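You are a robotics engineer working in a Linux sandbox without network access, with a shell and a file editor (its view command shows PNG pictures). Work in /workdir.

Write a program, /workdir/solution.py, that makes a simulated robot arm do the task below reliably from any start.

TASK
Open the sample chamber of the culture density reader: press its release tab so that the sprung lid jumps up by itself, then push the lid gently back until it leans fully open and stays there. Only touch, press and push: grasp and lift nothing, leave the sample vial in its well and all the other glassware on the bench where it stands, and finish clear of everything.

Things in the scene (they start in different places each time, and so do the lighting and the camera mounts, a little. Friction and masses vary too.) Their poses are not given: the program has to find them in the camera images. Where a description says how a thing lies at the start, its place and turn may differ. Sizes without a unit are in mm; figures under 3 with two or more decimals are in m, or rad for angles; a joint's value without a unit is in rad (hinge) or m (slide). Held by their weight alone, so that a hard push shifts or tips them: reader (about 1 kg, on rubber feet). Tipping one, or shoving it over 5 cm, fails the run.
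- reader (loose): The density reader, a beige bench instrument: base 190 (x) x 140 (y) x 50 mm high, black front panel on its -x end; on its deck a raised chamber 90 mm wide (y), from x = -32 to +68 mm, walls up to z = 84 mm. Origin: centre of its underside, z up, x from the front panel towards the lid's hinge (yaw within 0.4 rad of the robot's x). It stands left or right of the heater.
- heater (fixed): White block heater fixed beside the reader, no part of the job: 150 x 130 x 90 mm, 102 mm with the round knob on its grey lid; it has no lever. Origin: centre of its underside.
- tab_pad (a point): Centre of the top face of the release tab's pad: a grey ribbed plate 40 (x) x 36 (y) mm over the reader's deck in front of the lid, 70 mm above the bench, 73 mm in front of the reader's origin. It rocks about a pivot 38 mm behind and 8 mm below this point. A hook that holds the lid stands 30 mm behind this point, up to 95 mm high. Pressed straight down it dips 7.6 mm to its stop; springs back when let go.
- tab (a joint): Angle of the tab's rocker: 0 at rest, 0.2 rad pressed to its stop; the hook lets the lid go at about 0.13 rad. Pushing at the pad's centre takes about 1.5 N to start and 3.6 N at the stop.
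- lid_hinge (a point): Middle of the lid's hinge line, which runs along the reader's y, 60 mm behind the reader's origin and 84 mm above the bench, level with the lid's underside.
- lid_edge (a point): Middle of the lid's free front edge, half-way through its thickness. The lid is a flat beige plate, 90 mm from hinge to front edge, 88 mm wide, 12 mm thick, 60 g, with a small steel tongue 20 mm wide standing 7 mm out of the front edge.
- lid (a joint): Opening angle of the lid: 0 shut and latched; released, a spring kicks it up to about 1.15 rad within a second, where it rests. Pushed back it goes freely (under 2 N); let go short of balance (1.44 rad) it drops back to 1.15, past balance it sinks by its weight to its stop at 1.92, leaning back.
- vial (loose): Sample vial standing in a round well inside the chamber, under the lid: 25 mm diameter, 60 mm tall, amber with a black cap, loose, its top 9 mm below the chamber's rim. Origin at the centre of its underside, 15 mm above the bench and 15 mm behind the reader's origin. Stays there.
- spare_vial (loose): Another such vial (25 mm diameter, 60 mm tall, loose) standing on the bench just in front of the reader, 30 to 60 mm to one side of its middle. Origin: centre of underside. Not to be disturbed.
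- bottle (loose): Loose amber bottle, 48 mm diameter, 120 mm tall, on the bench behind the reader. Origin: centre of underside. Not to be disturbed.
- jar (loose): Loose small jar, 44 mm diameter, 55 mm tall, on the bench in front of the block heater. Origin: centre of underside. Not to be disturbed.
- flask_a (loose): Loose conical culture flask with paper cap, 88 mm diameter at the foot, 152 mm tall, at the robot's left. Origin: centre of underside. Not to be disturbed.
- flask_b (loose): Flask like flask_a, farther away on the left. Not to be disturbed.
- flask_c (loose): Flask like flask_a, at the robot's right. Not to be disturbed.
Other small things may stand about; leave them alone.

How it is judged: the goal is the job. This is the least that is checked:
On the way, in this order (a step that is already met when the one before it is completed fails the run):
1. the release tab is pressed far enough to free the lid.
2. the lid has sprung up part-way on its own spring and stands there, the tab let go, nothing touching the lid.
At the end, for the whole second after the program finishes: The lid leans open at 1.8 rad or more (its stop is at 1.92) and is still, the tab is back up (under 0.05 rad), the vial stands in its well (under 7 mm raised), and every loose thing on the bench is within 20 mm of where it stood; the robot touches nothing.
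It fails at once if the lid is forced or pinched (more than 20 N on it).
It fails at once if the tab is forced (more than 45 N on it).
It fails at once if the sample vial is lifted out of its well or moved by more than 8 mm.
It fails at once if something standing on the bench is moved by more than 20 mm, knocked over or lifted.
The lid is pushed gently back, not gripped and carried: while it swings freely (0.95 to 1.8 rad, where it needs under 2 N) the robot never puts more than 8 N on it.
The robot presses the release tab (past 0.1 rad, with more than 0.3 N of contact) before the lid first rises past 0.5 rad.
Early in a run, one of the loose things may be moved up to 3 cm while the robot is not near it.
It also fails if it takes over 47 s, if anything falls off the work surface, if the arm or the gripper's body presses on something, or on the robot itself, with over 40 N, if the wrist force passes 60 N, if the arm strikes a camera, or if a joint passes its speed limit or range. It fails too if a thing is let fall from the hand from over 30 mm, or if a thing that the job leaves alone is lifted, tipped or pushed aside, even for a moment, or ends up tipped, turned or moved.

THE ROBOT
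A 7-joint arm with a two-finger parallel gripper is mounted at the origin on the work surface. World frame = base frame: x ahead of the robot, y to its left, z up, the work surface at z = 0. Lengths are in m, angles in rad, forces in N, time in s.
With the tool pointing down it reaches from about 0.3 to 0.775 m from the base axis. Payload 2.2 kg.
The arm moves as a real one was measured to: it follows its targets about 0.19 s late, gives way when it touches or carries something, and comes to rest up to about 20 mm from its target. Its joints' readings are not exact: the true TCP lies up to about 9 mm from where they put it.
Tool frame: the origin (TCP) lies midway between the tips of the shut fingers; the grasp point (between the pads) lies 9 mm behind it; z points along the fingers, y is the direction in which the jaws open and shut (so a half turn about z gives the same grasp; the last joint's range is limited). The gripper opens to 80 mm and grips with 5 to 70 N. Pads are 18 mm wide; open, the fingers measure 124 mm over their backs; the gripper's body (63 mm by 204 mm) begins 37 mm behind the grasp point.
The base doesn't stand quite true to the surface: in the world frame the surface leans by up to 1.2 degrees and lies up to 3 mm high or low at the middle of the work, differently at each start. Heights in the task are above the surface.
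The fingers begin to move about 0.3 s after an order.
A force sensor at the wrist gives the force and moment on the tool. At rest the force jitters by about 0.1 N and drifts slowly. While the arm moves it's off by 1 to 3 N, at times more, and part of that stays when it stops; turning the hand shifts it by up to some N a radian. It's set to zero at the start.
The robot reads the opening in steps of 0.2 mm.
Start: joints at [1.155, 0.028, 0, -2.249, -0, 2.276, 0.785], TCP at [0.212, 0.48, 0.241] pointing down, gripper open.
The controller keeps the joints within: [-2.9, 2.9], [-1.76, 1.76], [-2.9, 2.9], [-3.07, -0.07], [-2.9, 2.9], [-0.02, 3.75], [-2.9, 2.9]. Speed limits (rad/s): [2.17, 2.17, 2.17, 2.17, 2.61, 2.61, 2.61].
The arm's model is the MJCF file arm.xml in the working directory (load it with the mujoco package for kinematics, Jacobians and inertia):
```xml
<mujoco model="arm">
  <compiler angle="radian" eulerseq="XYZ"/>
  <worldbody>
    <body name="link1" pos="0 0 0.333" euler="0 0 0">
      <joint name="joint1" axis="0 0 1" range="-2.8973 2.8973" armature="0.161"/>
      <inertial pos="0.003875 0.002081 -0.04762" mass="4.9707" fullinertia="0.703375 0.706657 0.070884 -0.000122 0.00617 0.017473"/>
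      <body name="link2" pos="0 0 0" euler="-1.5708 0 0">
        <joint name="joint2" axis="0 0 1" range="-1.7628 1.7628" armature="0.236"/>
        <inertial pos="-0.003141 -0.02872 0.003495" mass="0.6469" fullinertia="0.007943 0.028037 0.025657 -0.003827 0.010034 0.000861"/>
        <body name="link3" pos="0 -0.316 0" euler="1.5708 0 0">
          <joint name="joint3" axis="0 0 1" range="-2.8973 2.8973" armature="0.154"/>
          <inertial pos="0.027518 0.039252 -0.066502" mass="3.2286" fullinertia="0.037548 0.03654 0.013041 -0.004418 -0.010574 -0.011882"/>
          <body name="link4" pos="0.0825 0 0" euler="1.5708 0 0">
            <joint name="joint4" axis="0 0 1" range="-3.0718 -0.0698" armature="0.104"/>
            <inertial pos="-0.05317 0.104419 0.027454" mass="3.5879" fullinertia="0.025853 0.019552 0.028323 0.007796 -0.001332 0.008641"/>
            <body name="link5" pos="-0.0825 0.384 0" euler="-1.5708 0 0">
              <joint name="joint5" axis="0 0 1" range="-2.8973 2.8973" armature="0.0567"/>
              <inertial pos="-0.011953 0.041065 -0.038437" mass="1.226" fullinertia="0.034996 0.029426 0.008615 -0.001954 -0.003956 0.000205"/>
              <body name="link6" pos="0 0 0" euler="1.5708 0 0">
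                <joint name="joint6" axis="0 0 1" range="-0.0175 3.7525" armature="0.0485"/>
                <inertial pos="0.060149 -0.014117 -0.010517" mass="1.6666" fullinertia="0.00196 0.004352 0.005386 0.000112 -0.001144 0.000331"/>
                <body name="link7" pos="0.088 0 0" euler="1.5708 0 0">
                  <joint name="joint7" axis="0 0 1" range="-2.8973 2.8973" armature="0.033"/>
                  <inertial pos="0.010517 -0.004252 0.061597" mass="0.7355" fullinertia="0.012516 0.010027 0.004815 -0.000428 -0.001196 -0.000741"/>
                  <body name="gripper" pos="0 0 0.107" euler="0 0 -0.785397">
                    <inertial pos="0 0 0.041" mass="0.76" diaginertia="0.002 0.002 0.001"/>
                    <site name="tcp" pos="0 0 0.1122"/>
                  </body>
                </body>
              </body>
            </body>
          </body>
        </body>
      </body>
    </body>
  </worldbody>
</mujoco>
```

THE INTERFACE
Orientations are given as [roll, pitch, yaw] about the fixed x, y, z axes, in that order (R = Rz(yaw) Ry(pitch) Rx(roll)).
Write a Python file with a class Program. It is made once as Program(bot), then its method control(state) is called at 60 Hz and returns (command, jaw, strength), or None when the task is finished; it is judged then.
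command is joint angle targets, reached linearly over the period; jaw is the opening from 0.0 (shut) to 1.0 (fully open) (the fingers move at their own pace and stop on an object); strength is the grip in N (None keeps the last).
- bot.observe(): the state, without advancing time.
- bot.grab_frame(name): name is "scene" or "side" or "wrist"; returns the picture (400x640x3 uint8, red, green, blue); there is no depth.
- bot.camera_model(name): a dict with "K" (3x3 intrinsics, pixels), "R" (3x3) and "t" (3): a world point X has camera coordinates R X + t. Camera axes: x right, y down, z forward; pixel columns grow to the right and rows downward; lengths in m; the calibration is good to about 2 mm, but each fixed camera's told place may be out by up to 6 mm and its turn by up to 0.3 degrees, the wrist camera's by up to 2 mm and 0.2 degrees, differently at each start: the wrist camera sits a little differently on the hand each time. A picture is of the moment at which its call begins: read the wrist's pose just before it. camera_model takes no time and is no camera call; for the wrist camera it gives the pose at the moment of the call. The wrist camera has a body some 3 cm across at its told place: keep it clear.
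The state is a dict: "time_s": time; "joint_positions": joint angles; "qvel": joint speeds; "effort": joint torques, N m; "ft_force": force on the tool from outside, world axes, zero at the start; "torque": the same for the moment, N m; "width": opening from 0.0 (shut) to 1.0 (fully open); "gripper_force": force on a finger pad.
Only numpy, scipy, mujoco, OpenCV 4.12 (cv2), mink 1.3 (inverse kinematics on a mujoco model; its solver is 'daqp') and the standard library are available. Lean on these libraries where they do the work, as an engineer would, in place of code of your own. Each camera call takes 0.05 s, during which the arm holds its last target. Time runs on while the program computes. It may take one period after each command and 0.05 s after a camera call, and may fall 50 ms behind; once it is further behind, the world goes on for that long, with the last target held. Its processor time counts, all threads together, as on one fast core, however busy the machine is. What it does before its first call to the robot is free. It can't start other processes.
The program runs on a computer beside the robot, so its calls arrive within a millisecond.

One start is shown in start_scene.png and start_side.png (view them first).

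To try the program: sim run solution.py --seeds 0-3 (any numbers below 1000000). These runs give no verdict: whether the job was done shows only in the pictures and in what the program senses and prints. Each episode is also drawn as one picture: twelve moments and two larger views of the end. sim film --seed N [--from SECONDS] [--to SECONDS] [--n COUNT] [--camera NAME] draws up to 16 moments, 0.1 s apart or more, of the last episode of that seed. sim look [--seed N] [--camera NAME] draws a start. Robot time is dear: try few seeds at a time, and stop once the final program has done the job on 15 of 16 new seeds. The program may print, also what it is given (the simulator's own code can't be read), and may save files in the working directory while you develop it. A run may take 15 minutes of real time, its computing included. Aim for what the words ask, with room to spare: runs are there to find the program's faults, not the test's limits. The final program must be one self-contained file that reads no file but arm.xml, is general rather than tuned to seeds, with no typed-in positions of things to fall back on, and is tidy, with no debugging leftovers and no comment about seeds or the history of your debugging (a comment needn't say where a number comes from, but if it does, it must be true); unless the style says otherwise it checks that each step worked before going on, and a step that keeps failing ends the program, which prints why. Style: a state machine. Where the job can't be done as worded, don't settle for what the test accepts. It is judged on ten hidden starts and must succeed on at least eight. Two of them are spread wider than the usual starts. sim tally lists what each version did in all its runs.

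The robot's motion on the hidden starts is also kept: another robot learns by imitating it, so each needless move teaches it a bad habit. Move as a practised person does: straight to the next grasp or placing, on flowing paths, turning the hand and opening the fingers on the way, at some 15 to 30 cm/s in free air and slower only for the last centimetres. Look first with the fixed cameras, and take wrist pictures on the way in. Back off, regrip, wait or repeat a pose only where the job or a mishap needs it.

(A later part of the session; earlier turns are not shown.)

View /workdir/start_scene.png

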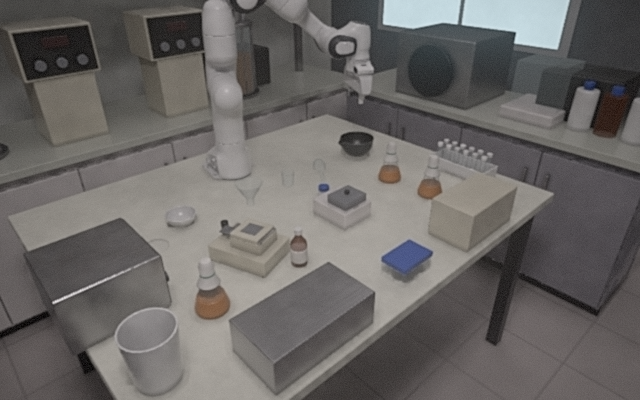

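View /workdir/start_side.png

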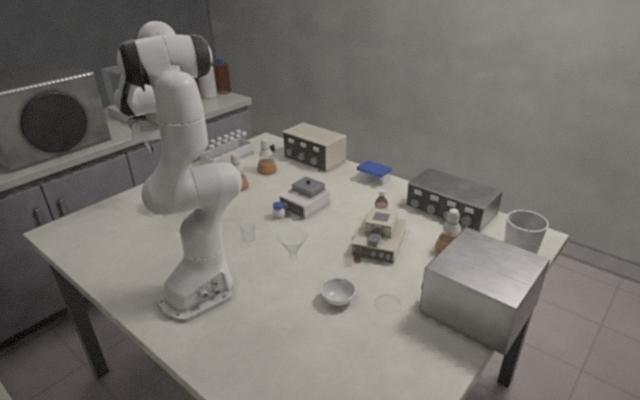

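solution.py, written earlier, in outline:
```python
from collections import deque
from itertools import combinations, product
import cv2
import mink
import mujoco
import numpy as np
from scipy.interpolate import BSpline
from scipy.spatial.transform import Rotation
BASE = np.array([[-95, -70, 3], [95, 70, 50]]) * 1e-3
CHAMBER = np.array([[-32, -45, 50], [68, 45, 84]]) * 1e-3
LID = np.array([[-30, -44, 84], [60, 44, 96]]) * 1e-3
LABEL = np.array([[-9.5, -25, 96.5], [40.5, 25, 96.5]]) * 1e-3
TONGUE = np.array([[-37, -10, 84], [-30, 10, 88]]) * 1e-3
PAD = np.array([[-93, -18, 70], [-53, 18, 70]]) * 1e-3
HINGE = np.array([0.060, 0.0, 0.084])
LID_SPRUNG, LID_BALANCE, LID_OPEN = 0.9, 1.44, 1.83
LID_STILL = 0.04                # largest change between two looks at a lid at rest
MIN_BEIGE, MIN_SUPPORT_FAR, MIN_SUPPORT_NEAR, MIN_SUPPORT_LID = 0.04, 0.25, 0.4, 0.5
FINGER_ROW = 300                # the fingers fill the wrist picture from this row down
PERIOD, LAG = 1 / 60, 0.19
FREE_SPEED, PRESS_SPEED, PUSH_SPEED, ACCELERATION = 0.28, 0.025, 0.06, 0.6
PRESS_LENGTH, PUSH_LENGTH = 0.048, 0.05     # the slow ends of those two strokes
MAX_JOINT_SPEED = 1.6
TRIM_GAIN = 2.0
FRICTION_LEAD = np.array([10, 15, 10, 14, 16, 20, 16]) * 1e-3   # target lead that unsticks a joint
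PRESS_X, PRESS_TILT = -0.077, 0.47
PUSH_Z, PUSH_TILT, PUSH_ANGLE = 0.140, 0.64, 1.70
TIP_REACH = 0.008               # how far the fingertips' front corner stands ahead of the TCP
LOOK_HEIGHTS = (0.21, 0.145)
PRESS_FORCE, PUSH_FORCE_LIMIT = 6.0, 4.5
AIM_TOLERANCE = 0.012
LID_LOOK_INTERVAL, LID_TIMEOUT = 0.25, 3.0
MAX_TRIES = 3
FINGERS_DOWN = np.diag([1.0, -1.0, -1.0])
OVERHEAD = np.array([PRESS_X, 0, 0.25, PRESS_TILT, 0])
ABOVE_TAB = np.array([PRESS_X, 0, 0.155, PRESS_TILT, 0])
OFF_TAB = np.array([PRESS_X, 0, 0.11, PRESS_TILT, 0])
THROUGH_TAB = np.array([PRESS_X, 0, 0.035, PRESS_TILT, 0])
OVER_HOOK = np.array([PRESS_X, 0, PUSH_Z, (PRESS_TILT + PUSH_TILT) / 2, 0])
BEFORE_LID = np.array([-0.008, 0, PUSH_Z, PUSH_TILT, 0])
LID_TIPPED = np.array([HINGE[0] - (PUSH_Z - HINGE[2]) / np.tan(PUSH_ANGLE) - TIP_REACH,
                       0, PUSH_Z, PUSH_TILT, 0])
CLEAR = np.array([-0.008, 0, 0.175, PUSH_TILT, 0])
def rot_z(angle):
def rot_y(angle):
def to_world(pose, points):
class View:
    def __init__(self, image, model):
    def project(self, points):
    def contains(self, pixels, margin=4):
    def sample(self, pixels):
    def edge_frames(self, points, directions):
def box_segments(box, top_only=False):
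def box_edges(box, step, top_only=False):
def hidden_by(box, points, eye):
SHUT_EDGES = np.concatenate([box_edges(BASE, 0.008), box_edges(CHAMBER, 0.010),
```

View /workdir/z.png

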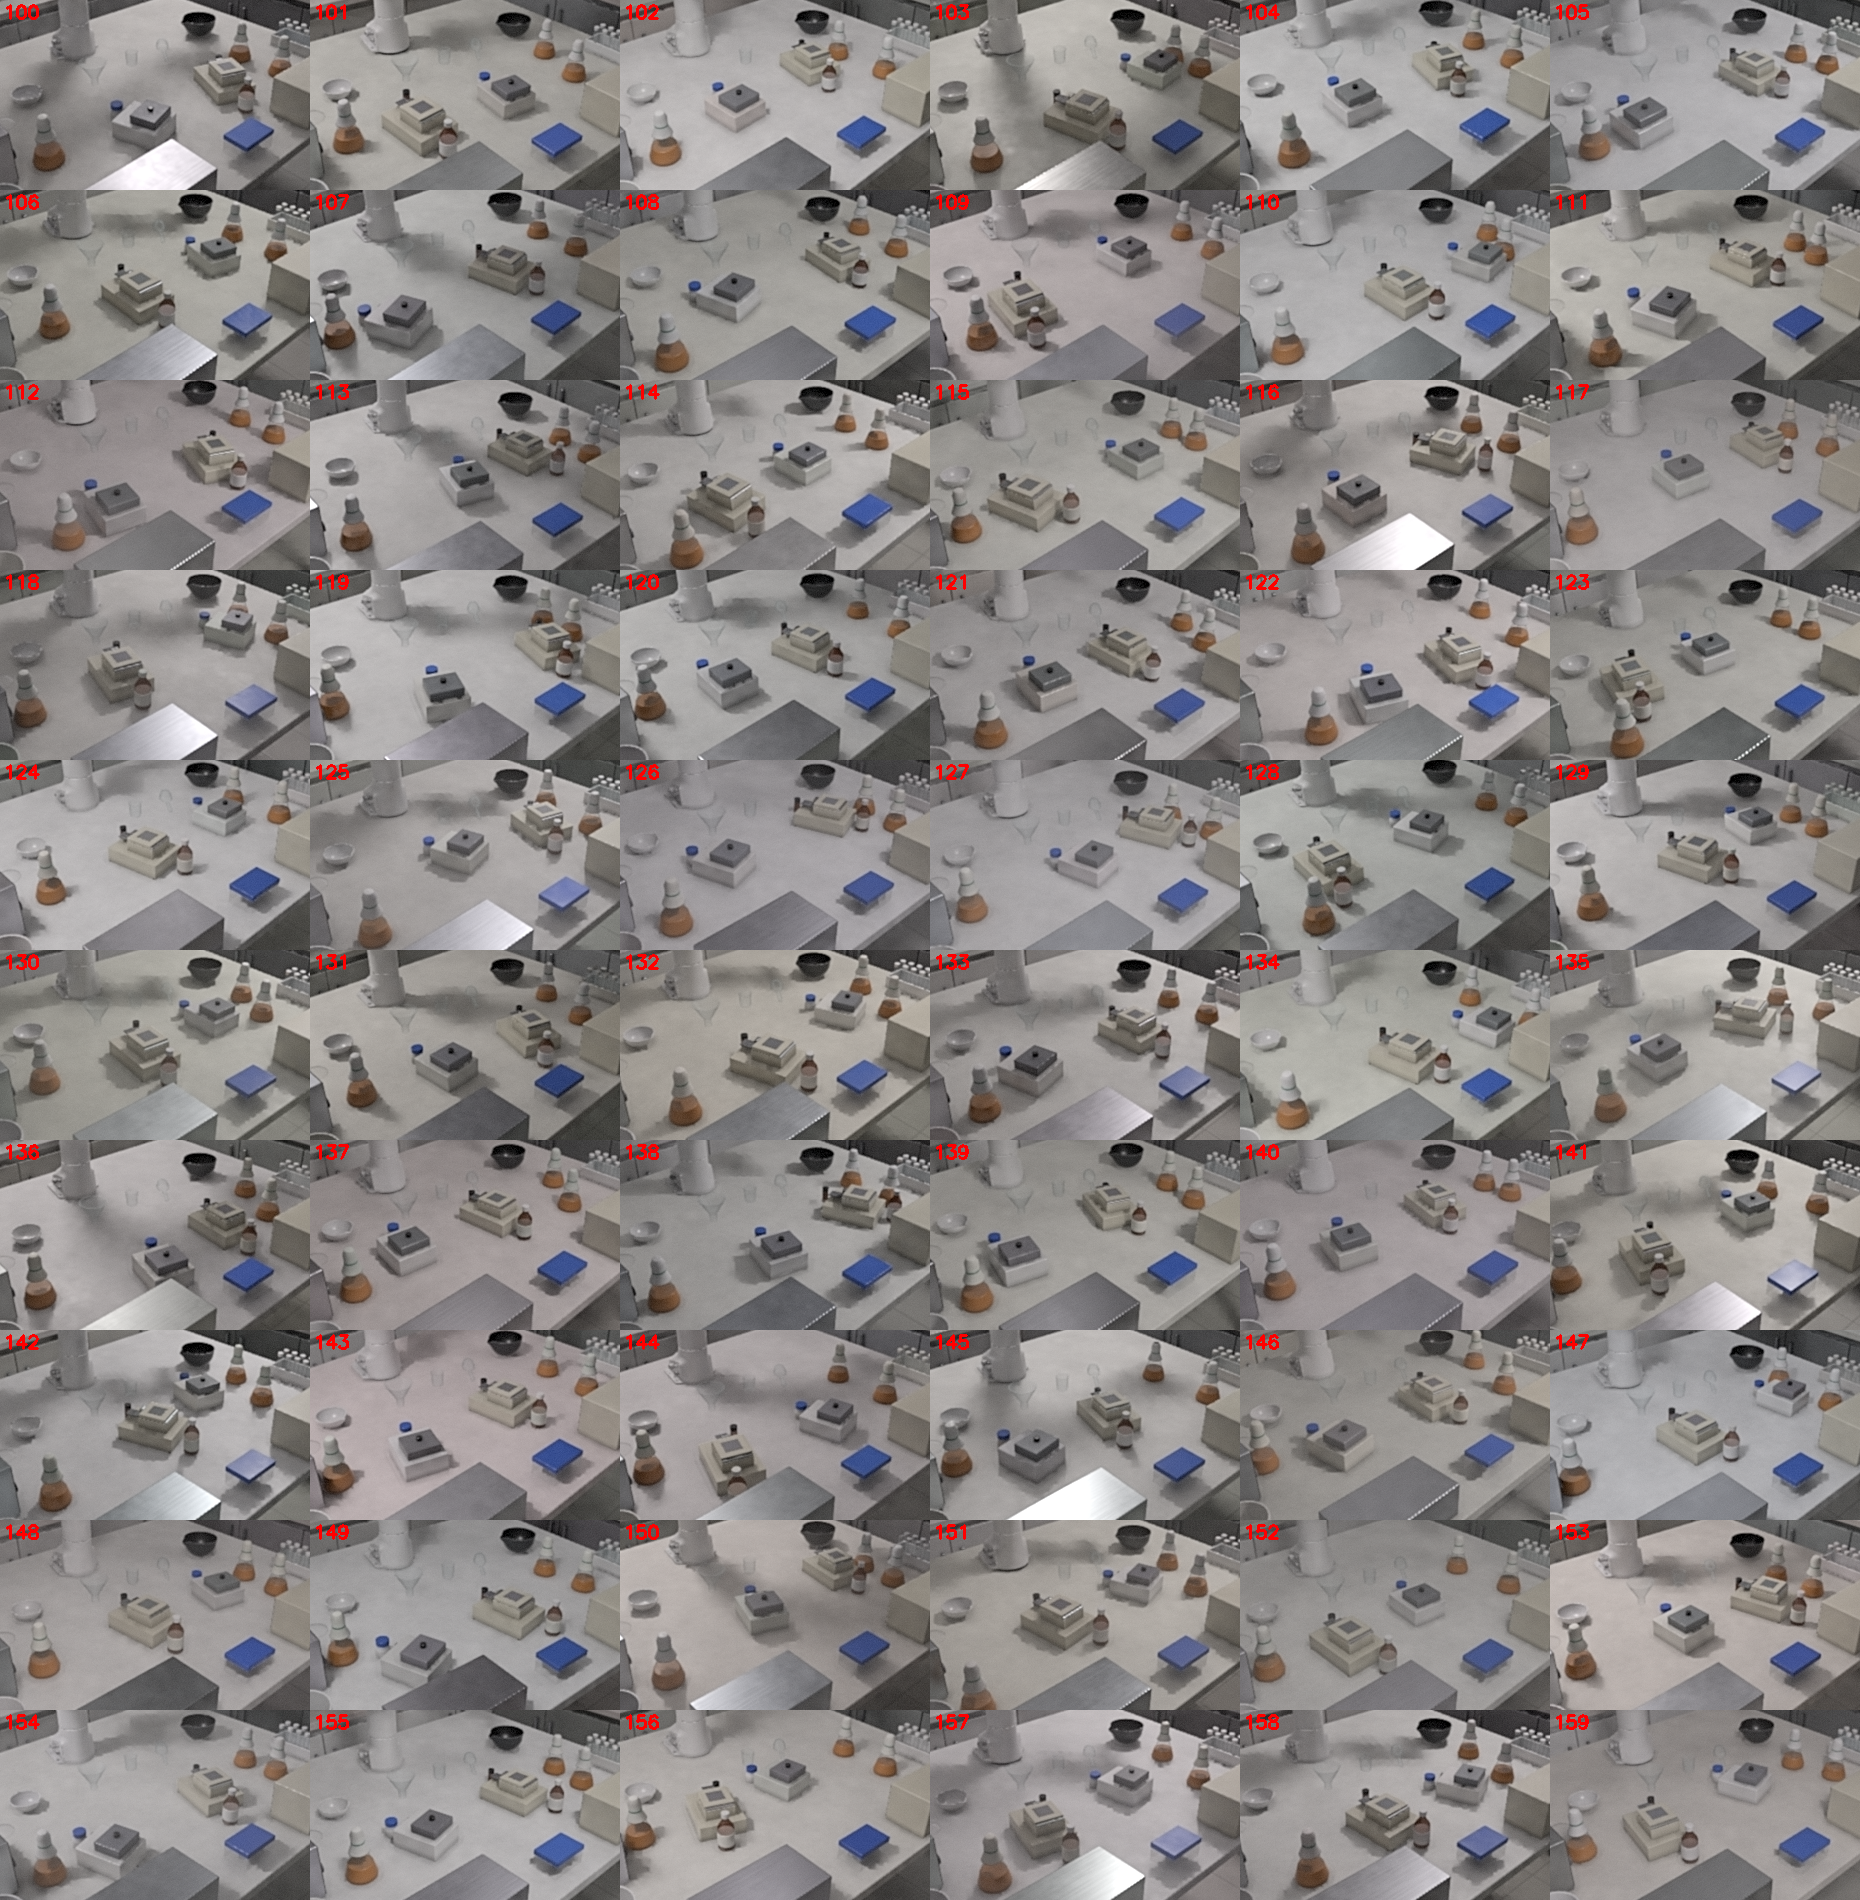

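```bash
cd /workdir; cat > t7.py <<'E'
from solution import *
import pickle
np.set_printoptions(precision=0,suppress=True,linewidth=200)
log,_=pickle.load(open('data/r0.pkl','rb'))
for n,st,q,tr,w,r in log[::5]:
    if 2.6<st['time_s']<4.2: print('%.2f'%st['time_s'],'plan',(q-log[190][2])*1e3,'off',tr*1e3,'is',(st['joint_positions']-log[190][2])*1e3)
bins=[-1,-.4,-.2,-.1,-.05,-.015,.015,.05,.1,.2,.4,1]
E=[];V=[]
for s in (0,1,11):
  log,_=pickle.load(open(f'data/r{s}.pkl','rb'))
  t=np.array([l[1]['time_s'] for l in log]);q=np.array([l[1]['joint_positions'] for l in log]);v=np.array([l[1]['qvel'] for l in log]);c=np.array([l[2]+l[3] for l in log])
  k=np.array([l[1]['ft_force'][2]<2.5 for l in log])
  E.append((np.array([np.interp(t-.19,t[1:],c[:-1,j]) for j in range(7)]).T-q)[k]);V.append(v[k])
E=np.vstack(E);V=np.vstack(V)
for j in range(7):
    d=np.digitize(V[:,j],bins);print(j,np.array([np.median(E[d==b,j])*1e3 if (d==b).sum()>4 else np.nan for b in range(1,len(bins))]))
for i in range(12):
    d=pickle.load(open(f'data/s{i}.pkl','rb'));V=[View(*d[n]) for n in('scene','side')];p=find_reader(V)
    o=[]
    for th in (.9,1.2):
      for side in (1,-1):
        g=to_world(p,plane_grid((-.22,.085),(.02,.17),.025,.005)*[1,side,1])
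        o.append([int((v.sample(v.project(g))[...,1]>th).sum()) for v in V])
    print(i,p*1e3,round(pose_support(V,p),2),o)
E
python t7.py
```

```text
2.67 plan [-145. -253.  102.    9. -289. -241.  148.] off [16. 32. -3. 25. 15. 20. 17.] is [-230. -403.  214.  -23. -325. -347.  155.]
2.75 plan [-100. -195.   58.    9. -236. -183.  118.] off [18. 37. -7. 15. 15. 20. 15.] is [-202. -344.  179.  -14. -322. -304.  164.]
2.88 plan [ -59. -143.   22.    5. -177. -131.   87.] off [20. 39. -9.  8. 15. 19. 14.] is [-141. -248.  107.   -5. -277. -223.  158.]
2.97 plan [ -27.  -98.   -0.    1. -121.  -88.   58.] off [ 22.  41. -13.   8.  17.  20.   9.] is [-103. -189.   69.   -5. -237. -177.  143.]
3.05 plan [ -8. -62.  -9.  -1. -75. -55.  36.] off [ 24.  41. -16.  13.  20.  21.   3.] is [ -72. -139.   42.   -5. -196. -138.  126.]
3.13 plan [ -0. -38. -10.  -2. -44. -33.  20.] off [ 25.  38. -12.  19.  21.  21.  -3.] is [ -41.  -94.   19.   -5. -146.  -99.   98.]
3.22 plan [  3. -23.  -9.  -2. -24. -19.  10.] off [24. 36. -7. 23. 23. 21. -8.] is [-16. -56.   3.  -4. -98. -63.  71.]
3.30 plan [  3. -14.  -6.  -2. -12. -11.   4.] off [ 19.  33.  -6.  25.  25.  21. -12.] is [  0. -26.  -1.   1. -61. -37.  50.]
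3.38 plan [ 2. -7. -3. -1. -5. -5.  1.] off [ 13.  32.  -5.  27.  25.  20. -10.] is [ 10.  -5.  -1.   7. -35. -20.  35.]
3.47 plan [0. 0. 0. 0. 0. 0. 0.] off [10. 32. -4. 29. 24. 20. -4.] is [ 14.  10.  -1.  13. -18. -11.  27.]
3.55 plan [-2.  7.  4.  1.  3.  5.  0.] off [ 9. 32. -4. 30. 23. 20.  2.] is [14. 18. -1. 18. -8. -6. 23.]
3.63 plan [-5. 13.  7.  2.  6. 10.  1.] off [ 8. 32. -4. 30. 22. 20.  6.] is [14. 24. -1. 20. -2. -2. 23.]
3.72 plan [-8. 20. 11.  3.  9. 15.  2.] off [ 8. 32. -4. 31. 21. 20.  8.] is [14. 29. -1. 21.  2.  1. 23.]
3.80 plan [-10.  27.  15.   5.  11.  20.   3.] off [ 8. 32. -4. 31. 20. 20.  9.] is [14. 33. -1. 22.  5.  6. 23.]
3.88 plan [-13.  33.  18.   6.  12.  25.   4.] off [ 8. 32. -4. 31. 19. 20. 10.] is [14. 37. -1. 22.  6. 11. 23.]
3.97 plan [-16.  40.  22.   8.  14.  29.   5.] off [ 8. 32. -4. 31. 18. 20. 11.] is [14. 41. -1. 22.  7. 15. 23.]
4.05 plan [-18.  46.  25.   9.  16.  34.   7.] off [ 8. 32. -4. 31. 18. 20. 11.] is [14. 45.  1. 22.  9. 19. 23.]
4.13 plan [-21.  53.  29.  10.  17.  38.   8.] off [ 8. 32. -4. 32. 17. 20. 12.] is [13. 51.  3. 22. 11. 24. 23.]
0 [-15. -17.  -4.  -6.  -8.  -6.  13.  15.  16.  15.  19.]
1 [-73. -55. -43. -36. -25.  -8.   4.   8.  12.  18.  41.]
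2 [-12.   5.   2. -12.  -4.   2.  14.  22.  15.  17.  18.]
3 [-56. -43. -32. -23. -15.   4.  13.  17.  22.  32.  41.]
4 [ -2.  -9. -12. -15. -14.   1.  23.  23.  20.  18.  18.]
5 [-28. -27. -24. -23. -26.  -8.  19.  18.  19.  17.  13.]
6 [-13. -14. -27. -24. -20.  -1.  23.  21.  30.  18.  28.]
0 [ 580.  123.    8. -412.] 0.48 [[0, 0], [0, 0], [0, 0], [0, 0]]
1 [ 536. -300.   -5.  357.] 0.65 [[0, 0], [25, 34], [0, 0], [13, 15]]
2 [ 565.  251.    8. -356.] 0.58 [[96, 75], [0, 0], [68, 43], [0, 0]]
3 [ 584. -142.   -4.   82.] 0.57 [[0, 0], [0, 0], [0, 0], [0, 0]]
4 [ 581.  120.    3. -320.] 0.56 [[0, 10], [0, 0], [0, 0], [0, 0]]
5 [ 480. -286.   -4. -183.] 0.63 [[0, 0], [0, 0], [0, 0], [0, 0]]
6 [ 504.  231.    6. -114.] 0.57 [[62, 84], [0, 0], [0, 56], [0, 0]]
7 [ 622. -106.    1. -222.] 0.55 [[0, 0], [0, 0], [0, 0], [0, 0]]
8 [460. 209. -11. 230.] 0.5 [[0, 0], [0, 0], [0, 0], [0, 0]]
9 [ 483. -199.   -2.  215.] 0.61 [[0, 0], [0, 0], [0, 0], [0, 0]]
10 [ 560.   77.   -2. -296.] 0.58 [[0, 0], [0, 0], [0, 0], [0, 0]]
11 [ 456.  274.   -1. -371.] 0.37 [[171, 0], [0, 0], [133, 0], [0, 0]]
```

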